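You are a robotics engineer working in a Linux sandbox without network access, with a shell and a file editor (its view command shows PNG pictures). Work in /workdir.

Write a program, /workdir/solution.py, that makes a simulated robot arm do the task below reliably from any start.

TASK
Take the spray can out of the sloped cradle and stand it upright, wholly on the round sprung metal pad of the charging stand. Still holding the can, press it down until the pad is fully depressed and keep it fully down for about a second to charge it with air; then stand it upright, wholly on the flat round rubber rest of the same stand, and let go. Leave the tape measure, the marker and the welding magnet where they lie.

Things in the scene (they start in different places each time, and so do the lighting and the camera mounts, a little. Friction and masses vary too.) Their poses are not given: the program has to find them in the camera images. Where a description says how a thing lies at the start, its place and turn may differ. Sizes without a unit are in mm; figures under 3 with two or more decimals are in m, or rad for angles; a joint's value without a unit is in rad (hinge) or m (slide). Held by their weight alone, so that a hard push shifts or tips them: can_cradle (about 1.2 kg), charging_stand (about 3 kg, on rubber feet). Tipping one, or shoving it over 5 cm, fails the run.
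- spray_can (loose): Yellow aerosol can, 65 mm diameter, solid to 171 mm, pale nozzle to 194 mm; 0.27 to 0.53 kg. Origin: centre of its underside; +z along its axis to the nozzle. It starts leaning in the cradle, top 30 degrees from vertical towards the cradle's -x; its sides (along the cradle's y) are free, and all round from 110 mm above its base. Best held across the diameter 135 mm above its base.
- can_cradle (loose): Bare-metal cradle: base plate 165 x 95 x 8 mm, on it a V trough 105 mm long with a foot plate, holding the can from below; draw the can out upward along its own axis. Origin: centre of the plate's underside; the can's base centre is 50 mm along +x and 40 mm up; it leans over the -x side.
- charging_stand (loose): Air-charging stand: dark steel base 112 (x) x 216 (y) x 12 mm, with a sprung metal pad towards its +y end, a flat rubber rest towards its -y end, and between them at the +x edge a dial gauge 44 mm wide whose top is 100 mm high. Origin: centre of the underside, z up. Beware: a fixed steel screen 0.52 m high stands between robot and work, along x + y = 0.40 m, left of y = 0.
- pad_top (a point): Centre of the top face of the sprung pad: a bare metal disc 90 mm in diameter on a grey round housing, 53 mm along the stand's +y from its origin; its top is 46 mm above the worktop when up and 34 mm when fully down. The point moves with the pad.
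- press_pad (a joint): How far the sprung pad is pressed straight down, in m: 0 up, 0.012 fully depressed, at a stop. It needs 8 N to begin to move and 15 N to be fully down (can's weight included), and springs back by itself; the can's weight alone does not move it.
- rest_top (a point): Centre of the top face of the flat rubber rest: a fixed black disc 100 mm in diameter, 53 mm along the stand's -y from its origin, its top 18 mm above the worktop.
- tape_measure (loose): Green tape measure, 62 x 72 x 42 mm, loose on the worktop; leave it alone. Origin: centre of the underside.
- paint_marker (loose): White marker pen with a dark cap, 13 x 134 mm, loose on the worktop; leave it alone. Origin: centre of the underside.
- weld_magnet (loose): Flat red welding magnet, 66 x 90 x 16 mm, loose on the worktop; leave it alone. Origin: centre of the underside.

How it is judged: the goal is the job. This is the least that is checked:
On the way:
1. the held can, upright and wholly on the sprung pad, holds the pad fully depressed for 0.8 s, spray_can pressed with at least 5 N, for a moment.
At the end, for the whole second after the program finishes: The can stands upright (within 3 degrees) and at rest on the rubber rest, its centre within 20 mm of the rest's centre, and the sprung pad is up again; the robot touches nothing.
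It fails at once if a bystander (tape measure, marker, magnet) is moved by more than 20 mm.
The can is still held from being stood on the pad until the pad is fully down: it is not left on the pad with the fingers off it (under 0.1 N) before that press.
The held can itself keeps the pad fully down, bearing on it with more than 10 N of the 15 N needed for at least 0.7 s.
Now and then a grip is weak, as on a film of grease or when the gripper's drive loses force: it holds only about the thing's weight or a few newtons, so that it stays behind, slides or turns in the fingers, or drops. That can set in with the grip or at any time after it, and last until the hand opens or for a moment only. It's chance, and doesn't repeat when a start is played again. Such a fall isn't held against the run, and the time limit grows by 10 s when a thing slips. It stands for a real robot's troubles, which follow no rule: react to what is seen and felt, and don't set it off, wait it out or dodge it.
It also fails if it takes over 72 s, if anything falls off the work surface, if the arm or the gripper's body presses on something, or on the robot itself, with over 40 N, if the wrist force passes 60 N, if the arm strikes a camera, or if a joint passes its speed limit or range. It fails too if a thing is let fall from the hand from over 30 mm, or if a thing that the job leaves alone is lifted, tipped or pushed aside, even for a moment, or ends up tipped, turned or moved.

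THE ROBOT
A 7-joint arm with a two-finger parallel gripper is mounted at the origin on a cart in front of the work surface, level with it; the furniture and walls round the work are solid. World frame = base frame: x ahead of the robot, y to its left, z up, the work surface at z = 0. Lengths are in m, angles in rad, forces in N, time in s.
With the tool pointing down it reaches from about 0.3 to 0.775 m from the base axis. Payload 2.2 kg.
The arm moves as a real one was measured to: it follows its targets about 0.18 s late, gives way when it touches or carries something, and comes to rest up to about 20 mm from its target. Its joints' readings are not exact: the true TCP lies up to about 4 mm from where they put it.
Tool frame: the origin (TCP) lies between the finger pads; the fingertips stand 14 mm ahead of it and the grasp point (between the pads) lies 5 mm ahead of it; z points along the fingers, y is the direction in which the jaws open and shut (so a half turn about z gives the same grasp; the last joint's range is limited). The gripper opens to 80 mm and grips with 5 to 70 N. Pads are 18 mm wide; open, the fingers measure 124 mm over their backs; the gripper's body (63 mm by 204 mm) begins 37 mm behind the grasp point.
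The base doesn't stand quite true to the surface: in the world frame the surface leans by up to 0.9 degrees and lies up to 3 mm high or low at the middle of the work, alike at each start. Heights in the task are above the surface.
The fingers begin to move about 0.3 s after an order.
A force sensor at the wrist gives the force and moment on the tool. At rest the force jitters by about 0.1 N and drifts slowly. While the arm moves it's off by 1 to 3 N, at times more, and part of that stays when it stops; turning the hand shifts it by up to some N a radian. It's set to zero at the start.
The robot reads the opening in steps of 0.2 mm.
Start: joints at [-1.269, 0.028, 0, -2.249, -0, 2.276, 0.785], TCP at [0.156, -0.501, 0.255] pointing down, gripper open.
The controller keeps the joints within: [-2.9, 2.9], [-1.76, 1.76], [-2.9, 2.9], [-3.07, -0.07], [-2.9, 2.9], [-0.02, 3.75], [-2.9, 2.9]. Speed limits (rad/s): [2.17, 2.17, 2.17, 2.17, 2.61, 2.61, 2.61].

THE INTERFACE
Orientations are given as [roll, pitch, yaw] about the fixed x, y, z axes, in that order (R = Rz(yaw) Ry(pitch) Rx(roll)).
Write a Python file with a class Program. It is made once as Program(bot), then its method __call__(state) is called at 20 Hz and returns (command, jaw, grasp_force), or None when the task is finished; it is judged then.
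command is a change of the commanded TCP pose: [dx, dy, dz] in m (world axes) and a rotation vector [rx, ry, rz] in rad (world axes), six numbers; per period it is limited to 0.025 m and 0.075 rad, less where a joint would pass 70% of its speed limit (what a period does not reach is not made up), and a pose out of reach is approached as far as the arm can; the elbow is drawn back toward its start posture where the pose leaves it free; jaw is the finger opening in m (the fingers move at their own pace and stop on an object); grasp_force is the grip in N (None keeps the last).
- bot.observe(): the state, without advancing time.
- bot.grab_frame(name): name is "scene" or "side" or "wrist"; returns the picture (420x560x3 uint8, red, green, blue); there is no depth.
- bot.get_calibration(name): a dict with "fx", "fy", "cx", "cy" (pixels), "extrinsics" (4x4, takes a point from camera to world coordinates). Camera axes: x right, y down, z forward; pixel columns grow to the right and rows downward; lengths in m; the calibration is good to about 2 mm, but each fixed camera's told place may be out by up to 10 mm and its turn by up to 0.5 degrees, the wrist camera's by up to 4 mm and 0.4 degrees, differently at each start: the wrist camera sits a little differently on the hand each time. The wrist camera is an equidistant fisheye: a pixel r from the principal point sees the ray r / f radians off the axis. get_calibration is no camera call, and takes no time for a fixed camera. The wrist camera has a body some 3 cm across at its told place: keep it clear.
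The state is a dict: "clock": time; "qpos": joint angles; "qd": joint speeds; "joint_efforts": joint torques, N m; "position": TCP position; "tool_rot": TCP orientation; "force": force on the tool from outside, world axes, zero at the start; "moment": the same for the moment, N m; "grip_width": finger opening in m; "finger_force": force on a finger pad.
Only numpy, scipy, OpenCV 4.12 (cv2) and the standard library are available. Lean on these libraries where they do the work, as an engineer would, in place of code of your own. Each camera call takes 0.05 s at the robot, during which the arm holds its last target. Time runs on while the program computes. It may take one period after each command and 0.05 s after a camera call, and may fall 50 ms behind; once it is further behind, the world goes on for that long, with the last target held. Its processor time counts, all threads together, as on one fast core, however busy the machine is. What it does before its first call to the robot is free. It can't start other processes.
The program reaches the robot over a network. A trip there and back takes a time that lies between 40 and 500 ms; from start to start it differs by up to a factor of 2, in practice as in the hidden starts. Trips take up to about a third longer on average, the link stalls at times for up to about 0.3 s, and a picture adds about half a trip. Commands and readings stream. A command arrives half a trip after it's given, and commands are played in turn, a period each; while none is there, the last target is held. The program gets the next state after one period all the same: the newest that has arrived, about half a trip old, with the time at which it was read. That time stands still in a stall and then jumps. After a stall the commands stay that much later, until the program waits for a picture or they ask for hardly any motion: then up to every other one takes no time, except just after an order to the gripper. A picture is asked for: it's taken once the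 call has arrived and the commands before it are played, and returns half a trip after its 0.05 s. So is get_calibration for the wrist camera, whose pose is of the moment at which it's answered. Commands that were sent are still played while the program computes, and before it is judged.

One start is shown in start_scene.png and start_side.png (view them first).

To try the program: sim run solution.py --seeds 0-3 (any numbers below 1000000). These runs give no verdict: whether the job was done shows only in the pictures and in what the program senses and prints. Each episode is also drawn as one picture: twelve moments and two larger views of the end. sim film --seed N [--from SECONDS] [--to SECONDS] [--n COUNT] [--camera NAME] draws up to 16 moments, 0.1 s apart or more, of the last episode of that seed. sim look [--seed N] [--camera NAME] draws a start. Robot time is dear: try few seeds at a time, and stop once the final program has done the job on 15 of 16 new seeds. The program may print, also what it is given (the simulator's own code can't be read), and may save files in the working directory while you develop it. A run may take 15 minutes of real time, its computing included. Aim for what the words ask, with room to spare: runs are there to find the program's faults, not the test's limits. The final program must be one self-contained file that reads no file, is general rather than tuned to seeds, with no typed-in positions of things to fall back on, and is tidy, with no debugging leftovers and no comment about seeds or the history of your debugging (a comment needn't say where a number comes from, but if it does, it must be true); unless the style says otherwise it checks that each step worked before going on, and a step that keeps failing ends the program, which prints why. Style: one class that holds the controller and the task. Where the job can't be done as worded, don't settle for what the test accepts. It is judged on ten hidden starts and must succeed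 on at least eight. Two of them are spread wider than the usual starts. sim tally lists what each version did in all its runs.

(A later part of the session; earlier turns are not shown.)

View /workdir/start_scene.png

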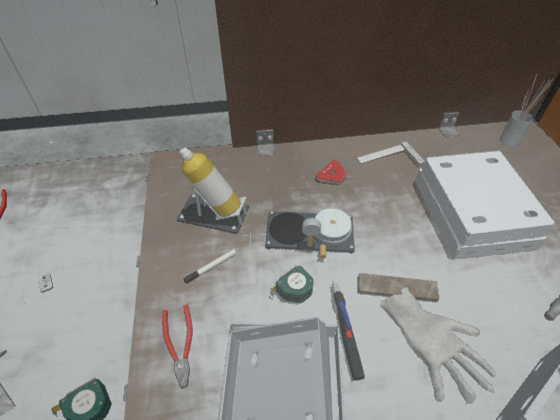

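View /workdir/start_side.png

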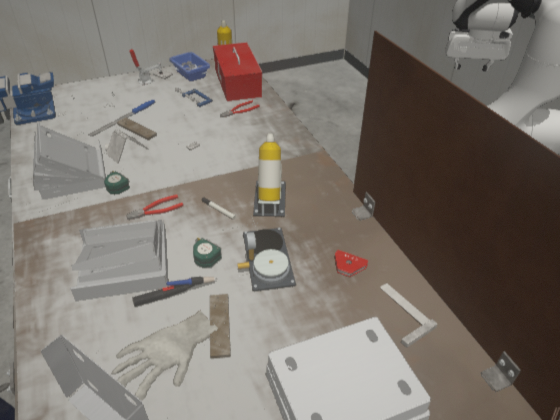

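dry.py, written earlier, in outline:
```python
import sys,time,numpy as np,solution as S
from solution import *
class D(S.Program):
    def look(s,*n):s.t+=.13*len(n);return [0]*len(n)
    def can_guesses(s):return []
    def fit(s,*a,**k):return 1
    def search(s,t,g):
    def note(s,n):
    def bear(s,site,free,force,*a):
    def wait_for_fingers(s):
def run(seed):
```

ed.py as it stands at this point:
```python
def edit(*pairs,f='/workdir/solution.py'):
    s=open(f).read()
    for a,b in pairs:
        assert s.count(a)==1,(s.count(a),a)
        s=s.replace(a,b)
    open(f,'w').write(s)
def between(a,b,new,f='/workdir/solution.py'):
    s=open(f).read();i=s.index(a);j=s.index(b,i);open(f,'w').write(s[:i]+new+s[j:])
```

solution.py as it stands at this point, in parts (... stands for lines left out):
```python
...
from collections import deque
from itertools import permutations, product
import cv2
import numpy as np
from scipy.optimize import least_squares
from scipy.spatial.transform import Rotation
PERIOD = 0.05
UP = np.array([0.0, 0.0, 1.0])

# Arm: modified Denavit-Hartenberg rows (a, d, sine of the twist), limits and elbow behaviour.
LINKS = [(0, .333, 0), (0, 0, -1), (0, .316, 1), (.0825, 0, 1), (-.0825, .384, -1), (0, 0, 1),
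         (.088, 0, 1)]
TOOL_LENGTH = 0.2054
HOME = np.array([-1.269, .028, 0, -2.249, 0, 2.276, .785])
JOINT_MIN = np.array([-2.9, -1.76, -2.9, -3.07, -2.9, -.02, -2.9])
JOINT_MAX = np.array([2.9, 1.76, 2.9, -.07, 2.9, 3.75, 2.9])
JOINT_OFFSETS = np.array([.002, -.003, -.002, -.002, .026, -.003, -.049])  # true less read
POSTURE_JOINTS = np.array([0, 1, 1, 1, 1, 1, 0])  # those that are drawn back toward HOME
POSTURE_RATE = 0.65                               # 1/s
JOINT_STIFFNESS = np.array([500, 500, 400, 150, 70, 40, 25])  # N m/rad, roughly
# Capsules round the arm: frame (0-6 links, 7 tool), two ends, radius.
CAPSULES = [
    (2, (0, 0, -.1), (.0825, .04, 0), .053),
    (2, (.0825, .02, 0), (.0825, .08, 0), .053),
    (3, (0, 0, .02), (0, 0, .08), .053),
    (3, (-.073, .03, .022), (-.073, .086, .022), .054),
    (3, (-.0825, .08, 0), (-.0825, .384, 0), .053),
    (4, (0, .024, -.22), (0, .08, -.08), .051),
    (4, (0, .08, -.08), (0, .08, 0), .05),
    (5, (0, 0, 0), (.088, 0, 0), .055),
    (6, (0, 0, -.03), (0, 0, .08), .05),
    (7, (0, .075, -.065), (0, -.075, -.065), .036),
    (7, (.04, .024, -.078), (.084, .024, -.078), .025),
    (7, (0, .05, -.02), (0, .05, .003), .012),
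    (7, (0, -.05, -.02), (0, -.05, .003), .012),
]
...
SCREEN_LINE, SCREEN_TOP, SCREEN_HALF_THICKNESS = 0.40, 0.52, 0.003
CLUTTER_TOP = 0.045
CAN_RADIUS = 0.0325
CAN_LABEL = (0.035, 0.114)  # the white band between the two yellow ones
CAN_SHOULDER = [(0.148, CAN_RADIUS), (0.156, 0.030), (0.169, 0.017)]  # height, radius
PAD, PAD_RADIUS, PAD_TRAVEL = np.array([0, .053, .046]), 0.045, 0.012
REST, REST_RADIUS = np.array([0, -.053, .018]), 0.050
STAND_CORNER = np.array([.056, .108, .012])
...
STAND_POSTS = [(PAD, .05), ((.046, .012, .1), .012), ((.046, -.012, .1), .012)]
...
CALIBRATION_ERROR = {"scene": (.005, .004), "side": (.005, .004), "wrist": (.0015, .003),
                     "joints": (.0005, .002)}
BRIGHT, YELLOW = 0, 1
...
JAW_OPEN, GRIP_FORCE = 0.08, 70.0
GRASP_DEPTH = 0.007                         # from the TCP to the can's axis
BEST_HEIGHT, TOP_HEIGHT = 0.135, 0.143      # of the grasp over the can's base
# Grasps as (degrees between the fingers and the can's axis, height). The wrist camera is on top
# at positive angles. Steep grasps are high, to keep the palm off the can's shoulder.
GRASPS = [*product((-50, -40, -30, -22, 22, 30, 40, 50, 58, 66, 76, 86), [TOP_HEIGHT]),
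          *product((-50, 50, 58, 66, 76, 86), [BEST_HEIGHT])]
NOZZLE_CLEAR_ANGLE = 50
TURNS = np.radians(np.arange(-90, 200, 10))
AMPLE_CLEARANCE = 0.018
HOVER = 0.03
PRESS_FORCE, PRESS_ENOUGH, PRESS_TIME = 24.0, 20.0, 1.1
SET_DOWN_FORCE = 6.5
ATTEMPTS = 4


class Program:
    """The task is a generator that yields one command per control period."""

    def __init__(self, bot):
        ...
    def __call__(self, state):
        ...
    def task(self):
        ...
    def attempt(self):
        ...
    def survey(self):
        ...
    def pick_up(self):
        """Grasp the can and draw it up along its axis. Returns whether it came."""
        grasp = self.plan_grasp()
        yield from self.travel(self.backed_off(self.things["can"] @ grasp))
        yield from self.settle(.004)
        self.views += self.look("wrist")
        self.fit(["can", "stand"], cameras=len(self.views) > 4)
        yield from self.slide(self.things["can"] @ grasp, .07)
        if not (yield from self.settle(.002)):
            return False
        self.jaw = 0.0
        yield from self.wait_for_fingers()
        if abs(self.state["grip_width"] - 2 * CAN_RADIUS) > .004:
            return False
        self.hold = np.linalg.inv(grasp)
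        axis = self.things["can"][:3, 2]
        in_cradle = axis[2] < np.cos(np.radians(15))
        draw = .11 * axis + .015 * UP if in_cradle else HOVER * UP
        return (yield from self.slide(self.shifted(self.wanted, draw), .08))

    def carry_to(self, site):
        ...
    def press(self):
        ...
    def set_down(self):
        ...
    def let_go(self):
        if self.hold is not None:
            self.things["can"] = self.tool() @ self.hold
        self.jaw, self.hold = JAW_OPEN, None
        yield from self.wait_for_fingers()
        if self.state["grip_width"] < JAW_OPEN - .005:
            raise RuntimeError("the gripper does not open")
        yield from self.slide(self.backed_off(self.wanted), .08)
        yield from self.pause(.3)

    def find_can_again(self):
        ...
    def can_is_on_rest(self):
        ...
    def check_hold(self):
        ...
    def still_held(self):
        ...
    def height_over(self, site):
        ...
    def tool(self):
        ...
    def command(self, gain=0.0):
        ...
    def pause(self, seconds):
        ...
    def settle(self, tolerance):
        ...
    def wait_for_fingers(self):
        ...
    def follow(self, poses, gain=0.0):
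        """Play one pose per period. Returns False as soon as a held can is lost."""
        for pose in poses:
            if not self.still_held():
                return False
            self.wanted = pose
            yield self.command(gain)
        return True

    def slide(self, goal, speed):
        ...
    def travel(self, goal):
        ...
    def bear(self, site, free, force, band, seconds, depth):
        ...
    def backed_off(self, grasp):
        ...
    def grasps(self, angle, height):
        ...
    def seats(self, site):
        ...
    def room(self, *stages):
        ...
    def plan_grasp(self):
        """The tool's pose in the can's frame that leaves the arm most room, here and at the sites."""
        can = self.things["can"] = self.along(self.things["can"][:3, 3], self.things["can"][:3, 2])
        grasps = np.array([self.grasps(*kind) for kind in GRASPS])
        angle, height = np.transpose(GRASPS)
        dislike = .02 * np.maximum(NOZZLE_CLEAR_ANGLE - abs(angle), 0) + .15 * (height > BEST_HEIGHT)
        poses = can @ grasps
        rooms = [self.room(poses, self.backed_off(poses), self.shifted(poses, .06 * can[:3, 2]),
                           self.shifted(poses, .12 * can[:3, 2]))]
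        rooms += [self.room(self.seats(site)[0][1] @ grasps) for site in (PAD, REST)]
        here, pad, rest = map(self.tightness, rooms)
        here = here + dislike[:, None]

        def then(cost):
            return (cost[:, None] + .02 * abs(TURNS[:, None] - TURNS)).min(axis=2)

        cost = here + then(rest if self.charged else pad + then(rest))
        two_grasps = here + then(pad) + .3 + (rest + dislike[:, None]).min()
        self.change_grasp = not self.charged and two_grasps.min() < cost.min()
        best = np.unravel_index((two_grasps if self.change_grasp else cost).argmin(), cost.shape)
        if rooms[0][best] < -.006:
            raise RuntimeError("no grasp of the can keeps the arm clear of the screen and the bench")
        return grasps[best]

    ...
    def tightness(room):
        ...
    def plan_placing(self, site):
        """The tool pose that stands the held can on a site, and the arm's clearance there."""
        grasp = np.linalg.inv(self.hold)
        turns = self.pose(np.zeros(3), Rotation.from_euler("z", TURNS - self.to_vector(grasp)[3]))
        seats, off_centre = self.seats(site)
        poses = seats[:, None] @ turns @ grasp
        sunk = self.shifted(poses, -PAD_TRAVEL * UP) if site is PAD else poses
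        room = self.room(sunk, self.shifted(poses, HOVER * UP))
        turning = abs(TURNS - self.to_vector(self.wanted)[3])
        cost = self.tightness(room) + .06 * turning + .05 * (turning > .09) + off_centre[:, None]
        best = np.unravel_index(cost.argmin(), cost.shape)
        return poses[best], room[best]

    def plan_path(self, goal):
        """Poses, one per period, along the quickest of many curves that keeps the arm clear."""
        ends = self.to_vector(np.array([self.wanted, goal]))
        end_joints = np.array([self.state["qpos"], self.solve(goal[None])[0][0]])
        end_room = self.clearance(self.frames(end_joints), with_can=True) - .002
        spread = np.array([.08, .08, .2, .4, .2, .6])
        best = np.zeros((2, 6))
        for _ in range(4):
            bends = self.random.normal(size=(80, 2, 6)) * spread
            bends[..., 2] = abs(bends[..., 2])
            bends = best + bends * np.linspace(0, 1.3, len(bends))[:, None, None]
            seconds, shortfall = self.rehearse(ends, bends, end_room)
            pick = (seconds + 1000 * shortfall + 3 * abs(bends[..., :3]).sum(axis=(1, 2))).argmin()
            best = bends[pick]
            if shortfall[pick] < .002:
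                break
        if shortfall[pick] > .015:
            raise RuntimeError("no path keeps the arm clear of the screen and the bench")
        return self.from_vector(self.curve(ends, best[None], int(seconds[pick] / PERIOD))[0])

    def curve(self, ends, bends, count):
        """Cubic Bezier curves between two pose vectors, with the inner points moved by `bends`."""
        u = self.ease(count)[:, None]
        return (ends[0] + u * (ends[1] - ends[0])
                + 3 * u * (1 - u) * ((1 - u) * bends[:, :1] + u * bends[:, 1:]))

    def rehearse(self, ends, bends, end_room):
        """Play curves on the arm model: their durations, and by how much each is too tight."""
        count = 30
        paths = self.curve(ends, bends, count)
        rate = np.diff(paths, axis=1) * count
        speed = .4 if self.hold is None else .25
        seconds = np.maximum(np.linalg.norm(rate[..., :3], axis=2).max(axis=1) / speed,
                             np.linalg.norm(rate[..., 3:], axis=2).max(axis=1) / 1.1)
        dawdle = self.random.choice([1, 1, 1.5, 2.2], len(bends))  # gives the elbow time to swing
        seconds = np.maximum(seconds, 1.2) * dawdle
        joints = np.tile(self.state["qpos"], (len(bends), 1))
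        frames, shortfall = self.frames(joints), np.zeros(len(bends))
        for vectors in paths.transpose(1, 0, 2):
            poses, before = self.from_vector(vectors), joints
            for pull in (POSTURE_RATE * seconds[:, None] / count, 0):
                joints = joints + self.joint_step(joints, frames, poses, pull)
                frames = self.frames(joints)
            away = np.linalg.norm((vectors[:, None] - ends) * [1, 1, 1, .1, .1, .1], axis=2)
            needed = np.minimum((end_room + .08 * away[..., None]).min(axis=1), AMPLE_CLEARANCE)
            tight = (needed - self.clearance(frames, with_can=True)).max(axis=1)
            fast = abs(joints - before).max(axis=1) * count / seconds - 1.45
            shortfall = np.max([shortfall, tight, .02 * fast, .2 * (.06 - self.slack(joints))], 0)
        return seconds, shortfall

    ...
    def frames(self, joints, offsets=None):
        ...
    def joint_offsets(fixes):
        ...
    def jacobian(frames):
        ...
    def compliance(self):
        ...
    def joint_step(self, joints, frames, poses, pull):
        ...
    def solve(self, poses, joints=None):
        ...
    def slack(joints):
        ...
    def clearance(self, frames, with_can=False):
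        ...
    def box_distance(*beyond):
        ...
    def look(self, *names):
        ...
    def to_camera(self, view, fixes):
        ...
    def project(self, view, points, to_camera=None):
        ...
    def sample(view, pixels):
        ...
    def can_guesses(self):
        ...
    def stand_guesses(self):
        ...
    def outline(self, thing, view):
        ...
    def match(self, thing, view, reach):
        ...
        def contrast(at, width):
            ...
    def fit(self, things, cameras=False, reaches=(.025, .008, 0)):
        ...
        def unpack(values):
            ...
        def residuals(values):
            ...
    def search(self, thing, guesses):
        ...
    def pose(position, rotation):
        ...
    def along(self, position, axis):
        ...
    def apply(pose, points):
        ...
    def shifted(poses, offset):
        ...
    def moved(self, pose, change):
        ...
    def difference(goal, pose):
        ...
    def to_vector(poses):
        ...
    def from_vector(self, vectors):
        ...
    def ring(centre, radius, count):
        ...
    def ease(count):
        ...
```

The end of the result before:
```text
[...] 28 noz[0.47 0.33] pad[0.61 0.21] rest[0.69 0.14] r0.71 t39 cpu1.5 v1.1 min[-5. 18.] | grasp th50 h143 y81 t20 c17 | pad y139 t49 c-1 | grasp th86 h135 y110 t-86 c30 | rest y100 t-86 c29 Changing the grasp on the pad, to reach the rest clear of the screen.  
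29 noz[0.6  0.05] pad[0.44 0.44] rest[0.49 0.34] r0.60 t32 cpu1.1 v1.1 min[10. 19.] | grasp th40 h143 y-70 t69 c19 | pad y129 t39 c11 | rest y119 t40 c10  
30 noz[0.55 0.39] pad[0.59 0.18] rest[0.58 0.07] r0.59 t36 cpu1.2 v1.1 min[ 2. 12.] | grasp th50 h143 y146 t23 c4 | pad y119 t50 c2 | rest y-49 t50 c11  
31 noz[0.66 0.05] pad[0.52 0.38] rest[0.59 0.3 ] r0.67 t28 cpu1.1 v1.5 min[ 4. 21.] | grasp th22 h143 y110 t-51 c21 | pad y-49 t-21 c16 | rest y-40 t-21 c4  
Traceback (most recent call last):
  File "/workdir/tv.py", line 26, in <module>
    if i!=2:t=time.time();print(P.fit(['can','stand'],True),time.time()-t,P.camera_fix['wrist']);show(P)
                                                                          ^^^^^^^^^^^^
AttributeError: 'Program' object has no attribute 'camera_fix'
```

```bash
cd /workdir; sed -i 's/camera_fix/fixes/g' tv.py; export OMP_NUM_THREADS=1 OPENBLAS_NUM_THREADS=1; python3 tv.py; cat > dd.py <<'E'
from dry import *
o=D.travel
def tr(s,g):
    print('travel',s.to_vector(s.wanted),s.to_vector(g),s.q[0],s.solve(g[None]));r=yield from o(s,g);print('   end',s.q[0],s.t);return r
D.travel=tr
for i in sys.argv[1:]:print(run(int(i)))
E
python3 dd.py 21 23 13
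```

```text
1 [[ 0.1149 -0.4977  0.8597]
 [ 0.4821  0.4677  0.0289]] True 0.034958600997924805
[array([0.5732, 0.1786]), array([0.4879, 0.2334]), array([0.5732, 0.1966]), array([0.5011, 0.3992])] True 0.1138617992401123
 can [0.4867 0.4518 0.0551] lean 30.9 az -78.8 pad [0.5297 0.2093 0.0472] rest [0.615  0.1464 0.0191] n [0.0032 0.0022]
0.832630374842142 0.33298301696777344 [ 0.0005  0.0027  0.0001 -0.0024 -0.0016  0.0004]
 can [0.4922 0.4485 0.0492] lean 30.8 az -79.2 pad [0.5411 0.2099 0.0482] rest [0.6238 0.1442 0.0189] n [ 0.0116 -0.0059]
0.8432007503748011 0.3822174072265625 [ 0.0008  0.0021  0.0002 -0.0044 -0.0035 -0.0016]
 can [0.4925 0.4491 0.0464] lean 30.7 az -79.2 pad [0.5414 0.2095 0.0459] rest [0.6241 0.1439 0.0165] n [ 0.0117 -0.0064]
0.834537974532413 0.5212440490722656 [ 0.001   0.0019  0.0005 -0.0042 -0.0039 -0.0019]
 can [0.4922 0.449  0.0479] lean 30.9 az -79.3 pad [0.541  0.2097 0.047 ] rest [0.6235 0.1438 0.0173] n [ 0.0128 -0.0088]
[[np.float64(0.98), np.float64(0.99), np.float64(0.72), np.float64(0.96), np.float64(0.87), np.float64(0.74)], [np.float64(0.76), np.float64(0.61), np.float64(0.89), np.float64(0.75), np.float64(0.87), np.float64(0.85)]] {'scene': array([ 0.0035, -0.0041, -0.0001,  0.0027,  0.0022, -0.0042]), 'side': array([ 0.0009,  0.005 ,  0.0008, -0.0063,  0.0005, -0.0029]), 'wrist': array([ 0.001 ,  0.0019,  0.0005, -0.0042, -0.0039, -0.0019]), 'joints': array([ 0.    ,  0.0001, -0.0001, -0.0001, -0.0005, -0.0001])}
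1 [[ 0.3501 -0.4141  0.8402]
 [ 0.5224  0.2228  0.0232]] True 0.03336024284362793
[array([0.4404, 0.4284]), array([0.7704, 0.4056]), array([0.4264, 0.4159]), array([0.405, 0.528])] True 0.11012911796569824
 can [0.5241 0.2082 0.0292] lean 32.3 az -47.7 pad [0.4131 0.4743 0.0422] rest [0.4587 0.3787 0.014 ] n [ 0.0021 -0.0014]
0.8675668183940243 0.3290250301361084 [-0.0014  0.0018 -0.0008 -0.0033 -0.0032 -0.0008]
 can [0.5271 0.2149 0.0471] lean 31.0 az -46.3 pad [0.4085 0.4749 0.0494] rest [0.4514 0.3783 0.0203] n [ 0.0071 -0.0079]
0.856723818744193 0.40503597259521484 [-0.0018  0.002  -0.0009 -0.003  -0.0028 -0.0019]
 can [0.5263 0.2155 0.0465] lean 31.3 az -46.5 pad [0.4081 0.4756 0.049 ] rest [0.4507 0.3789 0.0198] n [ 0.0076 -0.0085]
0.844194811936628 0.44093823432922363 [-0.0025  0.0018 -0.0002 -0.0028 -0.0019 -0.002 ]
 can [0.5267 0.2151 0.0473] lean 31.1 az -46.5 pad [0.4086 0.4755 0.0503] rest [0.4511 0.3788 0.0209] n [ 0.0089 -0.0113]
[[np.float64(0.94), np.float64(1.0), np.float64(0.77), np.float64(0.8), np.float64(0.83), np.float64(0.78)], [np.float64(0.83), np.float64(0.83), np.float64(0.82), np.float64(0.92), np.float64(0.84), np.float64(0.77)]] {'scene': array([-0.003 ,  0.0058,  0.0018, -0.0038, -0.0009, -0.0044]), 'side': array([ 0.0005, -0.0026,  0.0037, -0.0022,  0.0025,  0.0009]), 'wrist': array([-0.0025,  0.0018, -0.0002, -0.0028, -0.0019, -0.002 ]), 'joints': array([ 0.    , -0.0001, -0.0001,  0.0008, -0.0005,  0.0008])}
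travel [ 0.16 -0.5   0.26 -1.24  0.02  0.  ] [ 0.6   0.25  0.36  0.    0.   -0.  ] [-1.27  0.03  0.   -2.25  0.    2.28  0.79] (array([[ 0.4 ,  0.29, -0.01, -1.61, -0.02,  1.91,  1.22]]), array([ True]))
   end [-0.05  0.33  0.51 -1.61 -0.19  1.9   1.33] 3.409999999999996
travel [ 0.6   0.25  0.36  0.    0.   -0.  ] [ 0.6   0.35  0.36  1.4   0.   -0.17] [ 0.04  0.31  0.41 -1.61 -0.15  1.9   1.31] (array([[ 0.45,  0.37,  0.05, -1.53,  0.1 ,  2.01, -0.11]]), array([ True]))
   end [ 0.18  0.39  0.38 -1.53 -0.03  2.01 -0.03] 5.639999999999989
travel [ 0.6   0.35  0.36  1.4   0.   -0.17] [ 0.66  0.12  0.21 -1.41  0.03  1.4 ] [ 0.24  0.39  0.31 -1.53 -0.    2.01 -0.05] (array([[-0.56,  0.92,  0.61, -1.48,  0.84,  1.73,  1.75]]), array([ True]))
   end [-0.01  2.01  0.45  0.59  0.99  1.15  2.4 ] 13.120000000000054
travel [ 0.66  0.13  0.28 -1.41  0.03  1.4 ] [0.5  0.44 0.22 2.62 0.   0.87] [0.11 1.88 0.8  0.64 0.67 1.06 2.46] (array([[ 1.26,  0.52, -0.43, -1.81, -0.9 ,  2.23, -0.31]]), array([ True]))
Giving up: no path keeps the arm clear of the screen and the bench
21 noz[0.66 0.17] pad[0.51 0.44] rest[0.58 0.36] r0.69 t17 cpu1.1 v15.8 min[-56. -17.] | grasp th50 h143 y-80 t79 c-56
travel [ 0.16 -0.5   0.26 -1.24  0.02  0.  ] [ 0.59  0.24  0.36  0.    0.   -0.  ] [-1.27  0.03  0.   -2.25  0.    2.28  0.79] (array([[ 0.39,  0.27, -0.01, -1.64, -0.02,  1.91,  1.22]]), array([ True]))
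   end [-0.07  0.31  0.52 -1.64 -0.18  1.91  1.32] 3.3599999999999963
travel [0.59 0.24 0.36 0.   0.   0.  ] [ 0.59  0.34  0.36  1.4   0.   -0.17] [ 0.02  0.29  0.42 -1.64 -0.15  1.91  1.3 ] (array([[ 0.44,  0.35,  0.05, -1.56,  0.11,  2.02, -0.12]]), array([ True]))
   end [ 0.17  0.37  0.38 -1.56 -0.03  2.02 -0.04] 5.589999999999989
travel [ 0.59  0.34  0.36  1.4   0.   -0.17] [ 0.67  0.1   0.21 -1.4   0.02  1.4 ] [ 0.22  0.36  0.32 -1.56  0.    2.02 -0.06] (array([[-0.57,  0.94,  0.6 , -1.44,  0.82,  1.7 ,  1.77]]), array([ True]))
   end [-0.45  0.89  0.42 -1.43  0.95  1.62  1.72] 16.170000000000098
travel [ 0.66  0.11  0.28 -1.4   0.02  1.4 ] [0.53 0.46 0.22 3.14 0.   0.87] [-0.57  0.81  0.61 -1.49  0.89  1.67  1.82] (array([[ 1.12,  0.46, -0.4 , -1.91, -1.29,  2.71, -0.41]]), array([ True]))
Giving up: no path keeps the arm clear of the screen and the bench
23 noz[0.66 0.15] pad[0.53 0.46] rest[0.54 0.35] r0.64 t21 cpu1.0 v1.1 min[17. 19.] | grasp th50 h143 y-80 t79 c19
travel [ 0.16 -0.5   0.26 -1.24  0.02  0.  ] [ 0.56  0.26  0.36  0.    0.   -0.  ] [-1.27  0.03  0.   -2.25  0.    2.28  0.79] (array([[ 0.43,  0.21, -0.  , -1.73, -0.02,  1.94,  1.26]]), array([ True]))
   end [-0.1   0.24  0.59 -1.73 -0.17  1.93  1.35] 3.509999999999996
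travel [ 0.56  0.26  0.36 -0.    0.   -0.  ] [ 0.56  0.36  0.36  1.4   0.   -0.17] [-0.01  0.23  0.48 -1.73 -0.14  1.94  1.34] (array([[ 0.49,  0.29,  0.04, -1.64,  0.11,  2.05, -0.08]]), array([ True]))
   end [ 0.18  0.31  0.41 -1.65 -0.02  2.05 -0.  ] 5.739999999999989
travel [ 0.56  0.36  0.36  1.4   0.   -0.17] [ 0.6   0.12  0.2  -1.39 -0.04  1.4 ] [ 0.24  0.31  0.34 -1.65  0.01  2.05 -0.02] (array([[-0.61,  0.76,  0.58, -1.75,  0.9 ,  1.73,  1.68]]), array([ True]))
   end [-0.47  0.71  0.41 -1.74  1.    1.65  1.64] 12.670000000000048
travel [ 0.6   0.13  0.27 -1.39 -0.04  1.4 ] [0.51 0.46 0.22 3.14 0.   0.87] [-0.59  0.62  0.57 -1.77  0.98  1.67  1.75] (array([[ 1.13,  0.45, -0.38, -1.94, -1.33,  2.68, -0.35]]), array([ True]))
   end [ 0.86  0.42 -0.07 -1.94 -1.44  2.58 -0.32] 23.750000000000203
Changing the grasp on the pad, to reach the rest clear of the screen.
travel [0.47 0.46 0.26 3.14 0.   0.87] [ 0.5   0.46  0.27 -0.17 -0.   -0.38] [ 1.13  0.3  -0.31 -2.03 -1.3   2.59 -0.4 ] (array([[ 0.97,  0.36, -0.17, -1.81, -0.39,  2.35,  2.05]]), array([ True]))
   end [ 1.14  0.38 -0.37 -1.81 -0.29  2.37  1.99] 35.98000000000008
travel [ 0.51  0.46  0.23 -0.17 -0.   -0.38] [ 0.59  0.39  0.2   0.52  0.   -0.38] [ 1.01  0.46 -0.26 -1.81 -0.35  2.46  2.03] (array([[ 0.62,  0.49, -0.04, -1.88, -0.05,  2.76,  0.92]]), array([ True]))
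   end [ 0.55  0.49  0.04 -1.88 -0.13  2.76  0.98] 40.35999999999984
Done: the can is charged and stands on the rest.
13 noz[0.59 0.16] pad[0.51 0.46] rest[0.6 0.4] r0.72 t45 cpu1.8 v10.5 min[-38.  12.] | grasp th50 h135 y-79 t79 c12 | pad y179 t49 c7 | grasp th22 h143 y-10 t-21 c15 | rest y30 t-21 c-1
```

```bash
cd /workdir; python3 - <<'E'
from ed import *
edit(
('''JOINT_MIN = np.array([-2.9, -1.76, -2.9, -3.07, -2.9, -.02, -2.9])
JOINT_MAX = np.array([2.9, 1.76, 2.9, -.07, 2.9, 3.75, 2.9])''','''# Joints 4 and 5 are kept well inside their ranges, away from a straight elbow and a wrist flip.
JOINT_MIN = np.array([-2.9, -1.76, -2.9, -3.07, -1.35, -.02, -2.9])
JOINT_MAX = np.array([2.9, 1.76, 2.9, -.8, 1.35, 3.75, 2.9])'''),
('''        here = here + dislike[:, None]
''','''        here = here + dislike[:, None] + .5 * TURN_COST * abs(TURNS - self.to_vector(self.wanted)[3])
'''),
('.02 * abs(TURNS[:, None]','TURN_COST * abs(TURNS[:, None]'),('.06 * turning','TURN_COST * turning'),
('AMPLE_CLEARANCE = ','TURN_COST = 0.12                            # per radian, on the scale of Program.tightness\nAMPLE_CLEARANCE = '),
('then(pad) + .3 +','then(pad) + .4 +'),
('''        dawdle = self.random.choice([1, 1, 1.5, 2.2], len(bends))  # gives the elbow time to swing
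''',''),('def rehearse(self, ends, bends, end_room)','def rehearse(self, ends, bends, dawdle, end_room)'),
('.2 * (.06 - self.slack(joints))','.1 * (.06 - self.slack(joints))'),
('/ 1.1)','/ 1.25)'),
)
between('        spread = np.array([.08','        if shortfall[pick] > .015','''        spread = np.array([.06, .06, .15, .4, .2, .4])
        best, best_dawdle = np.zeros((2, 6)), 1.0
        best[:, 5] = -.35 * ends[:, 5] * abs(ends[1, 3] - ends[0, 3])  # point down to turn far
        for round_ in range(7):
            bends = self.random.normal(size=(80, 2, 6)) * spread * .85 ** round_
            if round_ == 0:
                bends[..., 2] = abs(bends[..., 2])
            bends = best + bends * np.linspace(0, 1.4, len(bends))[:, None, None]
            # Going slower gives the elbow time to swing to where it will come to rest.
            dawdle = np.append(best_dawdle, self.random.choice([1, 1, 1.4, 2], len(bends) - 1))
            seconds, shortfall = self.rehearse(ends, bends, dawdle, end_room)
            pick = (seconds + 800 * shortfall + 3 * abs(bends[..., :3]).sum(axis=(1, 2))).argmin()
            best, best_dawdle = bends[pick], dawdle[pick]
            if shortfall[pick] < .001 and (pick == 0 or round_ > 0):
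                break
''')
E
export OMP_NUM_THREADS=1 OPENBLAS_NUM_THREADS=1; python3 dry.py 0 64 | sed 's/Changing the grasp.*screen\.//'
```

```text
0 noz[0.56 0.4 ] pad[0.63 0.16] rest[0.63 0.05] r0.63 t33 cpu1.7 v1.5 min[ 1. 11.] | grasp th30 h143 y126 t5 c6 | pad y129 t29 c1 | grasp th76 h135 y110 t-76 c27 | rest y110 t-76 c43   
1 noz[0.62 0.1 ] pad[0.51 0.49] rest[0.52 0.39] r0.65 t28 cpu1.4 v1.5 min[ 6. 12.] | grasp th30 h143 y113 t-57 c12 | pad y20 t-29 c6 | rest y-40 t-30 c10  
2 noz[0.53 0.38] pad[0.55 0.14] rest[0.63 0.08] r0.64 t33 cpu1.7 v1.3 min[ 4. 14.] | grasp th50 h143 y117 t22 c12 | pad y99 t50 c4 | rest y-59 t50 c18  
3 noz[0.59 0.1 ] pad[0.43 0.39] rest[0.51 0.33] r0.61 t34 cpu1.6 v1.3 min[11. 17.] | grasp th40 h143 y-51 t69 c17 | pad y110 t40 c15 | rest y119 t40 c11  
4 noz[0.53 0.34] pad[0.62 0.15] rest[0.71 0.11] r0.72 t32 cpu1.6 v1.3 min[ 1. 22.] | grasp th40 h143 y99 t10 c11 | pad y119 t39 c1 | grasp th76 h135 y100 t-76 c32 | rest y100 t-76 c22   
5 noz[0.59 0.1 ] pad[0.52 0.47] rest[0.58 0.38] r0.69 t29 cpu1.3 v1.4 min[ 2. 16.] | grasp th30 h143 y118 t-59 c10 | pad y0 t-29 c10 | rest y-10 t-29 c2  
6 noz[0.58 0.37] pad[0.6  0.16] rest[0.64 0.06] r0.64 t35 cpu1.6 v1.3 min[ 1. 12.] | grasp th40 h143 y136 t13 c3 | pad y119 t40 c4 | grasp th76 h135 y120 t-76 c21 | rest y120 t-76 c25   
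7 noz[0.62 0.15] pad[0.49 0.47] rest[0.57 0.4 ] r0.70 t36 cpu1.6 v1.5 min[ 5. 18.] | grasp th40 h143 y108 t-69 c14 | pad y-30 t-39 c10 | grasp th22 h143 y-20 t-21 c16 | rest y0 t-21 c5   
8 noz[0.51 0.33] pad[0.58 0.23] rest[0.61 0.13] r0.62 t36 cpu1.8 v1.3 min[ 4. 10.] | grasp th50 h143 y121 t20 c13 | pad y129 t49 c4 | grasp th86 h135 y120 t-86 c13 | rest y120 t-86 c25   
9 noz[0.58 0.1 ] pad[0.52 0.41] rest[0.59 0.32] r0.67 t29 cpu1.2 v1.5 min[ 4. 19.] | grasp th30 h143 y121 t-59 c11 | pad y-29 t-29 c13 | rest y-30 t-29 c4  
10 noz[0.52 0.31] pad[0.62 0.13] rest[0.71 0.07] r0.71 t32 cpu1.5 v1.4 min[ 0. 20.] | grasp th40 h143 y91 t10 c11 | pad y119 t39 c0 | grasp th76 h135 y100 t-76 c48 | rest y100 t-76 c34   
11 noz[0.6  0.16] pad[0.44 0.43] rest[0.51 0.35] r0.61 t26 cpu1.2 v1.3 min[ 1. 22.] | grasp th40 h143 y90 t10 c1 | pad y129 t39 c11 | rest y129 t40 c8  
12 noz[0.57 0.39] pad[0.58 0.23] rest[0.59 0.13] r0.61 t38 cpu1.7 v1.3 min[ 0. 10.] | grasp th30 h143 y136 t6 c3 | pad y129 t29 c9 | grasp th86 h135 y120 t-86 c13 | rest y120 t-86 c34   
13 noz[0.59 0.16] pad[0.51 0.46] rest[0.6 0.4] r0.72 t34 cpu1.5 v1.3 min[-1. 22.] | grasp th50 h143 y100 t20 c3 | pad y169 t49 c7 | grasp th22 h143 y0 t-21 c13 | rest y30 t-21 c-1   
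14 noz[0.54 0.36] pad[0.61 0.15] rest[0.69 0.08] r0.69 t33 cpu1.6 v1.4 min[ 1. 23.] | grasp th40 h143 y130 t10 c11 | pad y119 t39 c1 | grasp th76 h135 y110 t-76 c34 | rest y100 t-76 c43   
15 noz[0.65 0.07] pad[0.52 0.48] rest[0.55 0.37] r0.67 t30 cpu1.3 v1.3 min[ 6. 15.] | grasp th40 h143 y81 t-69 c15 | pad y-10 t-39 c6 | rest y-30 t-40 c6  
16 noz[0.53 0.29] pad[0.62 0.18] rest[0.62 0.07] r0.63 t35 cpu1.6 v1.3 min[ 0. 20.] | grasp th40 h143 y101 t10 c9 | pad y129 t39 c0 | grasp th76 h135 y110 t-76 c27 | rest y110 t-76 c44   
17 noz[0.61 0.1 ] pad[0.52 0.4 ] rest[0.58 0.31] r0.66 t29 cpu1.3 v1.3 min[ 5. 18.] | grasp th30 h143 y101 t-59 c11 | pad y-39 t-29 c15 | rest y-40 t-30 c5  
18 noz[0.58 0.36] pad[0.59 0.21] rest[0.62 0.1 ] r0.62 t38 cpu1.6 v1.3 min[ 2. 14.] | grasp th30 h143 y117 t2 c4 | pad y119 t29 c8 | grasp th86 h135 y120 t-86 c17 | rest y120 t-86 c30   
19 noz[0.62 0.14] pad[0.49 0.49] rest[0.52 0.39] r0.65 t35 cpu1.5 v1.3 min[ 7. 15.] | grasp th40 h143 y-71 t69 c15 | pad y159 t39 c7 | rest y139 t40 c9  
20 noz[0.51 0.3 ] pad[0.59 0.18] rest[0.59 0.07] r0.60 t35 cpu1.6 v1.3 min[ 2. 17.] | grasp th50 h143 y102 t20 c14 | pad y119 t49 c2 | grasp th86 h135 y120 t-86 c25 | rest y120 t-86 c42   
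21 noz[0.66 0.17] pad[0.51 0.44] rest[0.58 0.36] r0.69 t36 cpu1.7 v1.5 min[ 3. 20.] | grasp th40 h143 y99 t-69 c11 | pad y-30 t-39 c11 | grasp th22 h143 y-30 t-22 c18 | rest y-10 t-21 c3   
22 noz[0.52 0.41] pad[0.6  0.15] rest[0.6  0.04] r0.60 t33 cpu1.6 v1.3 min[ 3. 20.] | grasp th40 h143 y128 t10 c13 | pad y109 t40 c3 | grasp th76 h135 y110 t-76 c38 | rest y110 t-76 c44   
23 noz[0.66 0.15] pad[0.53 0.46] rest[0.54 0.35] r0.64 t37 cpu1.6 v1.3 min[ 4. 15.] | grasp th50 h143 y-71 t79 c15 | pad y169 t49 c4 | rest y139 t50 c6  
24 noz[0.53 0.36] pad[0.57 0.16] rest[0.63 0.08] r0.63 t36 cpu1.6 v1.3 min[ 3. 22.] | grasp th50 h143 y119 t20 c14 | pad y109 t50 c3 | rest y-59 t50 c20  
25 noz[0.58 0.07] pad[0.47 0.39] rest[0.49 0.28] r0.56 t30 cpu1.3 v1.3 min[11. 17.] | grasp th40 h143 y-61 t69 c17 | pad y119 t39 c15 | rest y99 t40 c11  
26 noz[0.56 0.36] pad[0.62 0.15] rest[0.61 0.05] r0.61 t37 cpu1.7 v1.3 min[ 1. 22.] | grasp th40 h143 y129 t10 c10 | pad y119 t39 c1 | grasp th76 h135 y120 t-76 c19 | rest y120 t-76 c42   
27 noz[0.69 0.14] pad[0.54 0.42] rest[0.54 0.32] r0.62 t29 cpu1.5 v1.5 min[ 6. 19.] | grasp th30 h143 y100 t-59 c8 | pad y-19 t-29 c12 | rest y-40 t-30 c6  
28 noz[0.47 0.33] pad[0.61 0.21] rest[0.69 0.14] r0.71 t36 cpu1.6 v1.5 min[-5. 21.] | grasp th50 h143 y99 t20 c15 | pad y139 t49 c-1 | grasp th86 h135 y110 t-86 c26 | rest y100 t-86 c29   
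29 noz[0.6  0.05] pad[0.44 0.44] rest[0.49 0.34] r0.60 t31 cpu1.6 v1.3 min[ 3. 15.] | grasp th40 h143 y-62 t69 c15 | pad y-69 t40 c3 | rest y119 t39 c11  
30 noz[0.55 0.39] pad[0.59 0.18] rest[0.58 0.07] r0.59 t33 cpu1.6 v1.5 min[ 5. 15.] | grasp th40 h143 y137 t11 c9 | pad y109 t40 c5 | grasp th86 h135 y110 t-86 c40 | rest y110 t-86 c43   
31 noz[0.66 0.05] pad[0.52 0.38] rest[0.59 0.3 ] r0.67 t27 cpu1.3 v1.5 min[ 4. 17.] | grasp th22 h143 y101 t-51 c17 | pad y-49 t-21 c16 | rest y-40 t-21 c4  
32 noz[0.54 0.41] pad[0.56 0.19] rest[0.6  0.09] r0.60 t35 cpu1.6 v1.3 min[ 5. 11.] | grasp th40 h143 y136 t14 c6 | pad y109 t40 c9 | grasp th86 h135 y120 t-86 c30 | rest y120 t-86 c42   
33 noz[0.65 0.09] pad[0.46 0.42] rest[0.55 0.37] r0.67 t32 cpu1.4 v1.5 min[ 7. 16.] | grasp th30 h143 y91 t-59 c16 | pad y150 t-30 c8 | rest y-30 t-30 c7  
34 noz[0.52 0.38] pad[0.55 0.22] rest[0.57 0.12] r0.58 t40 cpu1.8 v1.3 min[ 3. 13.] | grasp th50 h135 y128 t20 c12 | pad y119 t50 c3 | grasp th86 h135 y130 t-86 c7 | rest y130 t-86 c21   
35 noz[0.59 0.05] pad[0.45 0.41] rest[0.54 0.36] r0.65 t32 cpu1.4 v1.3 min[ 8. 15.] | grasp th40 h143 y-57 t69 c15 | pad y120 t39 c15 | rest y139 t40 c8  
36 noz[0.54 0.35] pad[0.53 0.15] rest[0.62 0.09] r0.63 t32 cpu1.6 v1.3 min[-1. 20.] | grasp th50 h143 y118 t20 c13 | pad y99 t50 c5 | rest y-59 t50 c11  
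37 noz[0.62 0.1 ] pad[0.54 0.46] rest[0.53 0.35] r0.64 t27 cpu1.3 v1.5 min[ 5. 16.] | grasp th30 h143 y111 t-59 c16 | pad y20 t-29 c5 | rest y-40 t-30 c8  
38 noz[0.57 0.29] pad[0.58 0.14] rest[0.65 0.07] r0.65 t32 cpu1.3 v1.3 min[ 1. 17.] | grasp th50 h143 y120 t20 c9 | pad y109 t50 c2 | rest y-69 t50 c25  
39 noz[0.65 0.14] pad[0.51 0.45] rest[0.52 0.34] r0.62 t34 cpu1.5 v1.3 min[ 8. 20.] | grasp th40 h143 y-70 t69 c20 | pad y160 t39 c11 | rest y129 t40 c8  
40 noz[0.54 0.4 ] pad[0.59 0.18] rest[0.69 0.13] r0.70 t33 cpu1.6 v1.5 min[ 5. 11.] | grasp th40 h143 y126 t14 c9 | pad y119 t40 c5 | grasp th86 h135 y100 t-86 c32 | rest y100 t-86 c35   
41 noz[0.68 0.09] pad[0.56 0.47] rest[0.57 0.37] r0.67 t27 cpu1.3 v1.3 min[-2.  9.] | grasp th30 h143 y93 t-53 c9 | pad y50 t-30 c2 | rest y-20 t-30 c-2  
42 noz[0.47 0.41] pad[0.6  0.15] rest[0.69 0.09] r0.70 t35 cpu1.6 v1.3 min[-0. 22.] | grasp th50 h143 y120 t20 c17 | pad y119 t50 c-0 | grasp th76 h135 y110 t-76 c38 | rest y100 t-76 c38   
43 noz[0.65 0.08] pad[0.54 0.39] rest[0.53 0.29] r0.60 t34 cpu1.4 v1.3 min[ 7. 11.] | grasp th40 h143 y-76 t66 c11 | pad y150 t39 c11 | rest y119 t40 c7  
44 noz[0.48 0.39] pad[0.55 0.15] rest[0.59 0.05] r0.60 t33 cpu1.6 v1.3 min[ 4. 16.] | grasp th50 h143 y122 t21 c15 | pad y99 t50 c4 | rest y-49 t50 c20  
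45 noz[0.64 0.14] pad[0.48 0.43] rest[0.56 0.36] r0.67 t31 cpu1.4 v1.4 min[ 6. 14.] | grasp th40 h143 y112 t-68 c14 | pad y-19 t-39 c8 | rest y-30 t-39 c6  
46 noz[0.57 0.3 ] pad[0.65 0.14] rest[0.67 0.03] r0.67 t27 cpu1.3 v1.3 min[-0. -5.] | grasp th76 h143 y111 t-105 c0 | pad y110 t-76 c32 | rest y110 t-76 c40  
47 noz[0.7  0.09] pad[0.52 0.47] rest[0.57 0.37] r0.68 t28 cpu1.4 v1.5 min[ 4. 14.] | grasp th40 h143 y82 t-68 c14 | pad y-9 t-39 c10 | rest y-20 t-40 c4  
48 noz[0.54 0.39] pad[0.58 0.19] rest[0.63 0.09] r0.64 t35 cpu1.6 v1.3 min[ 3. 17.] | grasp th50 h143 y137 t20 c10 | pad y119 t50 c3 | grasp th86 h135 y120 t-86 c26 | rest y120 t-86 c24   
49 noz[0.66 0.05] pad[0.48 0.45] rest[0.52 0.35] r0.63 t29 cpu1.3 v1.4 min[ 7. 17.] | grasp th30 h143 y111 t-59 c17 | pad y-39 t-29 c16 | rest y-40 t-30 c7  
50 noz[0.49 0.37] pad[0.62 0.21] rest[0.68 0.12] r0.69 t35 cpu1.6 v1.3 min[ 2. 17.] | grasp th40 h143 y122 t11 c15 | pad y129 t39 c3 | grasp th86 h135 y110 t-86 c24 | rest y110 t-86 c18   
51 noz[0.67 0.08] pad[0.55 0.42] rest[0.57 0.32] r0.66 t27 cpu1.2 v1.5 min[ 7. 17.] | grasp th22 h143 y91 t-51 c17 | pad y0 t-21 c10 | rest y-40 t-22 c7  
52 noz[0.53 0.41] pad[0.6  0.18] rest[0.65 0.09] r0.66 t34 cpu1.6 v1.4 min[ 4. 13.] | grasp th40 h143 y116 t12 c12 | pad y119 t40 c4 | grasp th86 h135 y110 t-86 c34 | rest y110 t-86 c38   
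53 noz[0.59 0.13] pad[0.45 0.46] rest[0.48 0.36] r0.60 t37 cpu1.6 v1.3 min[10. 15.] | grasp th40 h143 y-58 t69 c15 | pad y140 t39 c10 | rest y119 t40 c10  
54 noz[0.47 0.34] pad[0.59 0.19] rest[0.58 0.08] r0.59 t36 cpu1.6 v1.3 min[ 2. 20.] | grasp th50 h143 y111 t20 c15 | pad y119 t49 c2 | grasp th86 h135 y120 t-86 c24 | rest y120 t-86 c42   
55 noz[0.64 0.14] pad[0.54 0.48] rest[0.56 0.38] r0.68 t28 cpu1.3 v1.5 min[-1. 19.] | grasp th30 h143 y109 t-59 c2 | pad y49 t-29 c3 | rest y-20 t-30 c-1  
56 noz[0.53 0.32] pad[0.59 0.1 ] rest[0.69 0.05] r0.69 t35 cpu1.6 v1.3 min[ 3. 17.] | grasp th40 h143 y111 t10 c12 | pad y99 t40 c3 | rest y-79 t40 c19  
57 noz[0.63 0.07] pad[0.49 0.42] rest[0.58 0.36] r0.68 t28 cpu1.2 v1.5 min[ 4. 15.] | grasp th30 h143 y92 t-58 c15 | pad y-39 t-29 c14 | rest y-20 t-29 c4  
58 noz[0.5  0.31] pad[0.58 0.22] rest[0.6  0.12] r0.61 t38 cpu1.8 v1.4 min[ 3. 10.] | grasp th50 h143 y91 t20 c15 | pad y129 t49 c3 | grasp th86 h135 y120 t-86 c14 | rest y120 t-86 c32   
59 noz[0.6  0.07] pad[0.52 0.48] rest[0.53 0.37] r0.64 t28 cpu1.3 v1.4 min[ 6. 14.] | grasp th30 h143 y92 t-58 c14 | pad y20 t-29 c6 | rest y-40 t-30 c9  
60 noz[0.56 0.36] pad[0.6  0.13] rest[0.59 0.03] r0.59 t31 cpu1.6 v1.4 min[ 4. 11.] | grasp th58 h135 y-31 t-28 c4 | pad y120 t-58 c9 | rest y120 t-58 c43  
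61 noz[0.63 0.17] pad[0.47 0.46] rest[0.54 0.38] r0.66 t37 cpu1.8 v1.3 min[ 7. 15.] | grasp th40 h143 y-68 t69 c12 | pad y140 t39 c11 | rest y149 t40 c7  
62 noz[0.54 0.4 ] pad[0.59 0.19] rest[0.67 0.12] r0.68 t35 cpu1.6 v1.3 min[ 6. 14.] | grasp th40 h143 y127 t12 c11 | pad y119 t40 c6 | grasp th86 h135 y110 t-86 c34 | rest y110 t-86 c22   
63 noz[0.6  0.07] pad[0.52 0.5 ] rest[0.53 0.39] r0.66 t28 cpu1.2 v1.4 min[ 5. 16.] | grasp th30 h143 y101 t-59 c16 | pad y30 t-29 c5 | rest y-30 t-30 c8
```

```bash
cd /workdir; python3 - <<'E'
from ed import *
edit(('''        """Play one pose per period. Returns False as soon as a held can is lost."""
        for pose in poses:
            if not self.still_held():
                return False
''','''        """Play one pose per period. Returns False if the can is lost or the hand meets something."""
        forces = deque(maxlen=20)
        for pose in poses:
            forces.append(self.state["force"])
            heading = pose[:3, 3] - self.wanted[:3, 3]
            if (forces[0] - forces[-1]) @ heading > BUMP_FORCE * np.linalg.norm(heading):
                print("The hand met something.")
                return False
            if not self.still_held():
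                return False
'''),('ATTEMPTS = 4','BUMP_FORCE = 14.0\nATTEMPTS = 5'),
('''        yield from self.slide(self.things["can"] @ grasp, .07)
        if not (yield from self.settle(.002)):
''','''        arrived = yield from self.slide(self.things["can"] @ grasp, .07)
        if not (arrived and (yield from self.settle(.002))):
'''))
E
cat > wrap.py <<'E'

import pickle,time,os
Base=Program
np.set_printoptions(precision=1,suppress=True,linewidth=200)
class Program(Base):
    def __init__(s,bot):
        Base.__init__(s,bot);s.name='/workdir/data/r_%d.pkl'%(time.time()*1e6%1e10);s.f=open(s.name,'wb');print(s.name);s.ph='';s.n=0
    def __call__(s,st):
        o=Base.__call__(s,st);pickle.dump(('st',s.ph,st,s.wanted,s.commanded,s.jaw,s.hold),s.f);s.f.flush();return o
    def say(s,*a):print('%.1f'%s.state['clock'],*a)
    def look(s,*names):
        b=s.bot;ims=[]
        class B:
            def grab_frame(_,n):ims.append(b.grab_frame(n));return ims[-1]
            get_calibration=staticmethod(b.get_calibration);observe=staticmethod(b.observe)
        s.bot=B();v=Base.look(s,*names);s.bot=b
        for x,i in zip(v,ims):x['im']=i
        return v
    def fit(s,*a,**k):
        s.share=Base.fit(s,*a,**k);return s.share
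    def search(s,t,g):
        r=Base.search(s,t,g)
        pickle.dump(('views',s.state['clock'],[{k:x for k,x in v.items() if k!='layers'} for v in s.views],dict(s.things),dict(s.fixes)),s.f)
        if s.cradle is not None:
            c=np.linalg.inv(s.things['stand'])@s.things['can'];d=np.linalg.inv(g[0])@s.things['can']
            s.say('see',r,'%.2f'%s.share,'on stand',c[:3,3]*1000,np.degrees(c[:2,2]),'vs expected: top',(s.apply(d,.14*UP)-.14*UP)*1000,np.degrees(d[:2,2]))
        return r
    def plan_grasp(s,*a):
        g=Base.plan_grasp(s,*a);st=s.things['stand'];s.say('plan share %.2f can'%s.share,s.things['can'][:3,3]*1000,'lean %.1f'%np.degrees(np.arccos(s.things['can'][2,2])),'pad',s.apply(st,PAD)*1000,'rest',s.apply(st,REST)*1000,'grasp',np.degrees(s.to_vector(g)[3:]),round(s.apply(g,GRASP_DEPTH*UP)[2],3),s.change_grasp);return g
def deco(n):
    def f(s,*a,**k):
        s.ph=n;r=yield from getattr(Base,n)(s,*a,**k);e=s.difference(s.wanted,s.tool())
        if n=='bear' or r is False or (n=='wait_for_fingers' and s.jaw==0):
            s.say(n,r,'err',e[:3]*1000,np.degrees(e[3:]),'clr',s.clearance(s.frames(s.state['qpos'][None]))[0]*1000,'w %.1f ff %.0f'%(s.state['grip_width']*1000,s.state['finger_force']),'load %.1f h %.1f'%(s.state['force'][2]-a[1],1000*s.height_over(a[0])) if n=='bear' else '')
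        return r
    setattr(Program,n,f)
for n in('bear','settle','slide','travel','wait_for_fingers'):deco(n)
E
cat > go.sh <<'E'
cd /workdir; cat solution.py wrap.py > logged.py; sim run logged.py --seeds $1 | tee -a runs.txt
E
sh go.sh 0-1
```

```text
seed 0: stopped at 44.31 s: the arm or the gripper's body pressed on something with over 40 N (arm upper2 on back_plate_c0) (44.31 s, 2.08 s of it while the program computed)
  peaks (forces smoothed over 0.04 s; joint_speed as a share of its limit): {'wrist_N': 20.62, 'joint_speed': 0.49}
  printed:
    /workdir/data/r_9572672269.pkl
    6.3 plan share 0.85 can [492.  448.5  47.7] lean 30.7 pad [541.3 209.6  46.7] rest [624.  144.   17.3] grasp [110.   0.  50.] 0.143 True
    13.4 wait_for_fingers None err [-0.3 -1.   2.2] [0.  0.3 0.7] clr [17.1 14.2] w 64.2 ff 70 
    17.9 see True 0.26 on stand [ 0.8 52.9 79.9] [ 0.5 -0.1] vs expected: top [0.5 1.  2.4] [0.8 0.1]
    24.3 bear True err [3.8 1.9 0. ] [0.1 0.  0.2] clr [ 8.1 15.2] w 64.2 ff 70 load 24.2 h -7.4
    27.8 bear True err [-7.3 -3.3 -0.2] [-0.   0.6 -0.1] clr [11.2 23.4] w 64.2 ff 70 load 6.9 h 4.3
    Changing the grasp on the pad, to reach the rest clear of the screen.
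    30.7 see True 0.81 on stand [ 8.2 49.1 50.2] [-0.5 -0.4] vs expected: top [ 0.6 -1.  -0.2] [ 0.4 -0.7]
    30.7 plan share 0.81 can [551.3 214.6  54. ] lean 1.2 pad [543.1 210.6  49.9] rest [625.7 144.9  20.4] grasp [130.   0. -86.] 0.135 False
seed 1: stopped at 12.11 s: the arm or the gripper's body pressed on something with over 40 N (arm wrist1 on back_plate_c0) (12.11 s, 1.28 s of it while the program computed)
  peaks (forces smoothed over 0.04 s; joint_speed as a share of its limit): {'wrist_N': 2.03, 'joint_speed': 0.49}
  printed:
    /workdir/data/r_9572623648.pkl
    6.9 plan share 0.86 can [527.1 215.3  44.9] lean 31.1 pad [408.7 475.6  48.8] rest [451.5 379.   19.6] grasp [110.   0.  40.] 0.143 False
seed 0 drawn, picture: /workdir/pics/film_14_0.png
seed 1 drawn, picture: /workdir/pics/film_14_1.png
2 run
```

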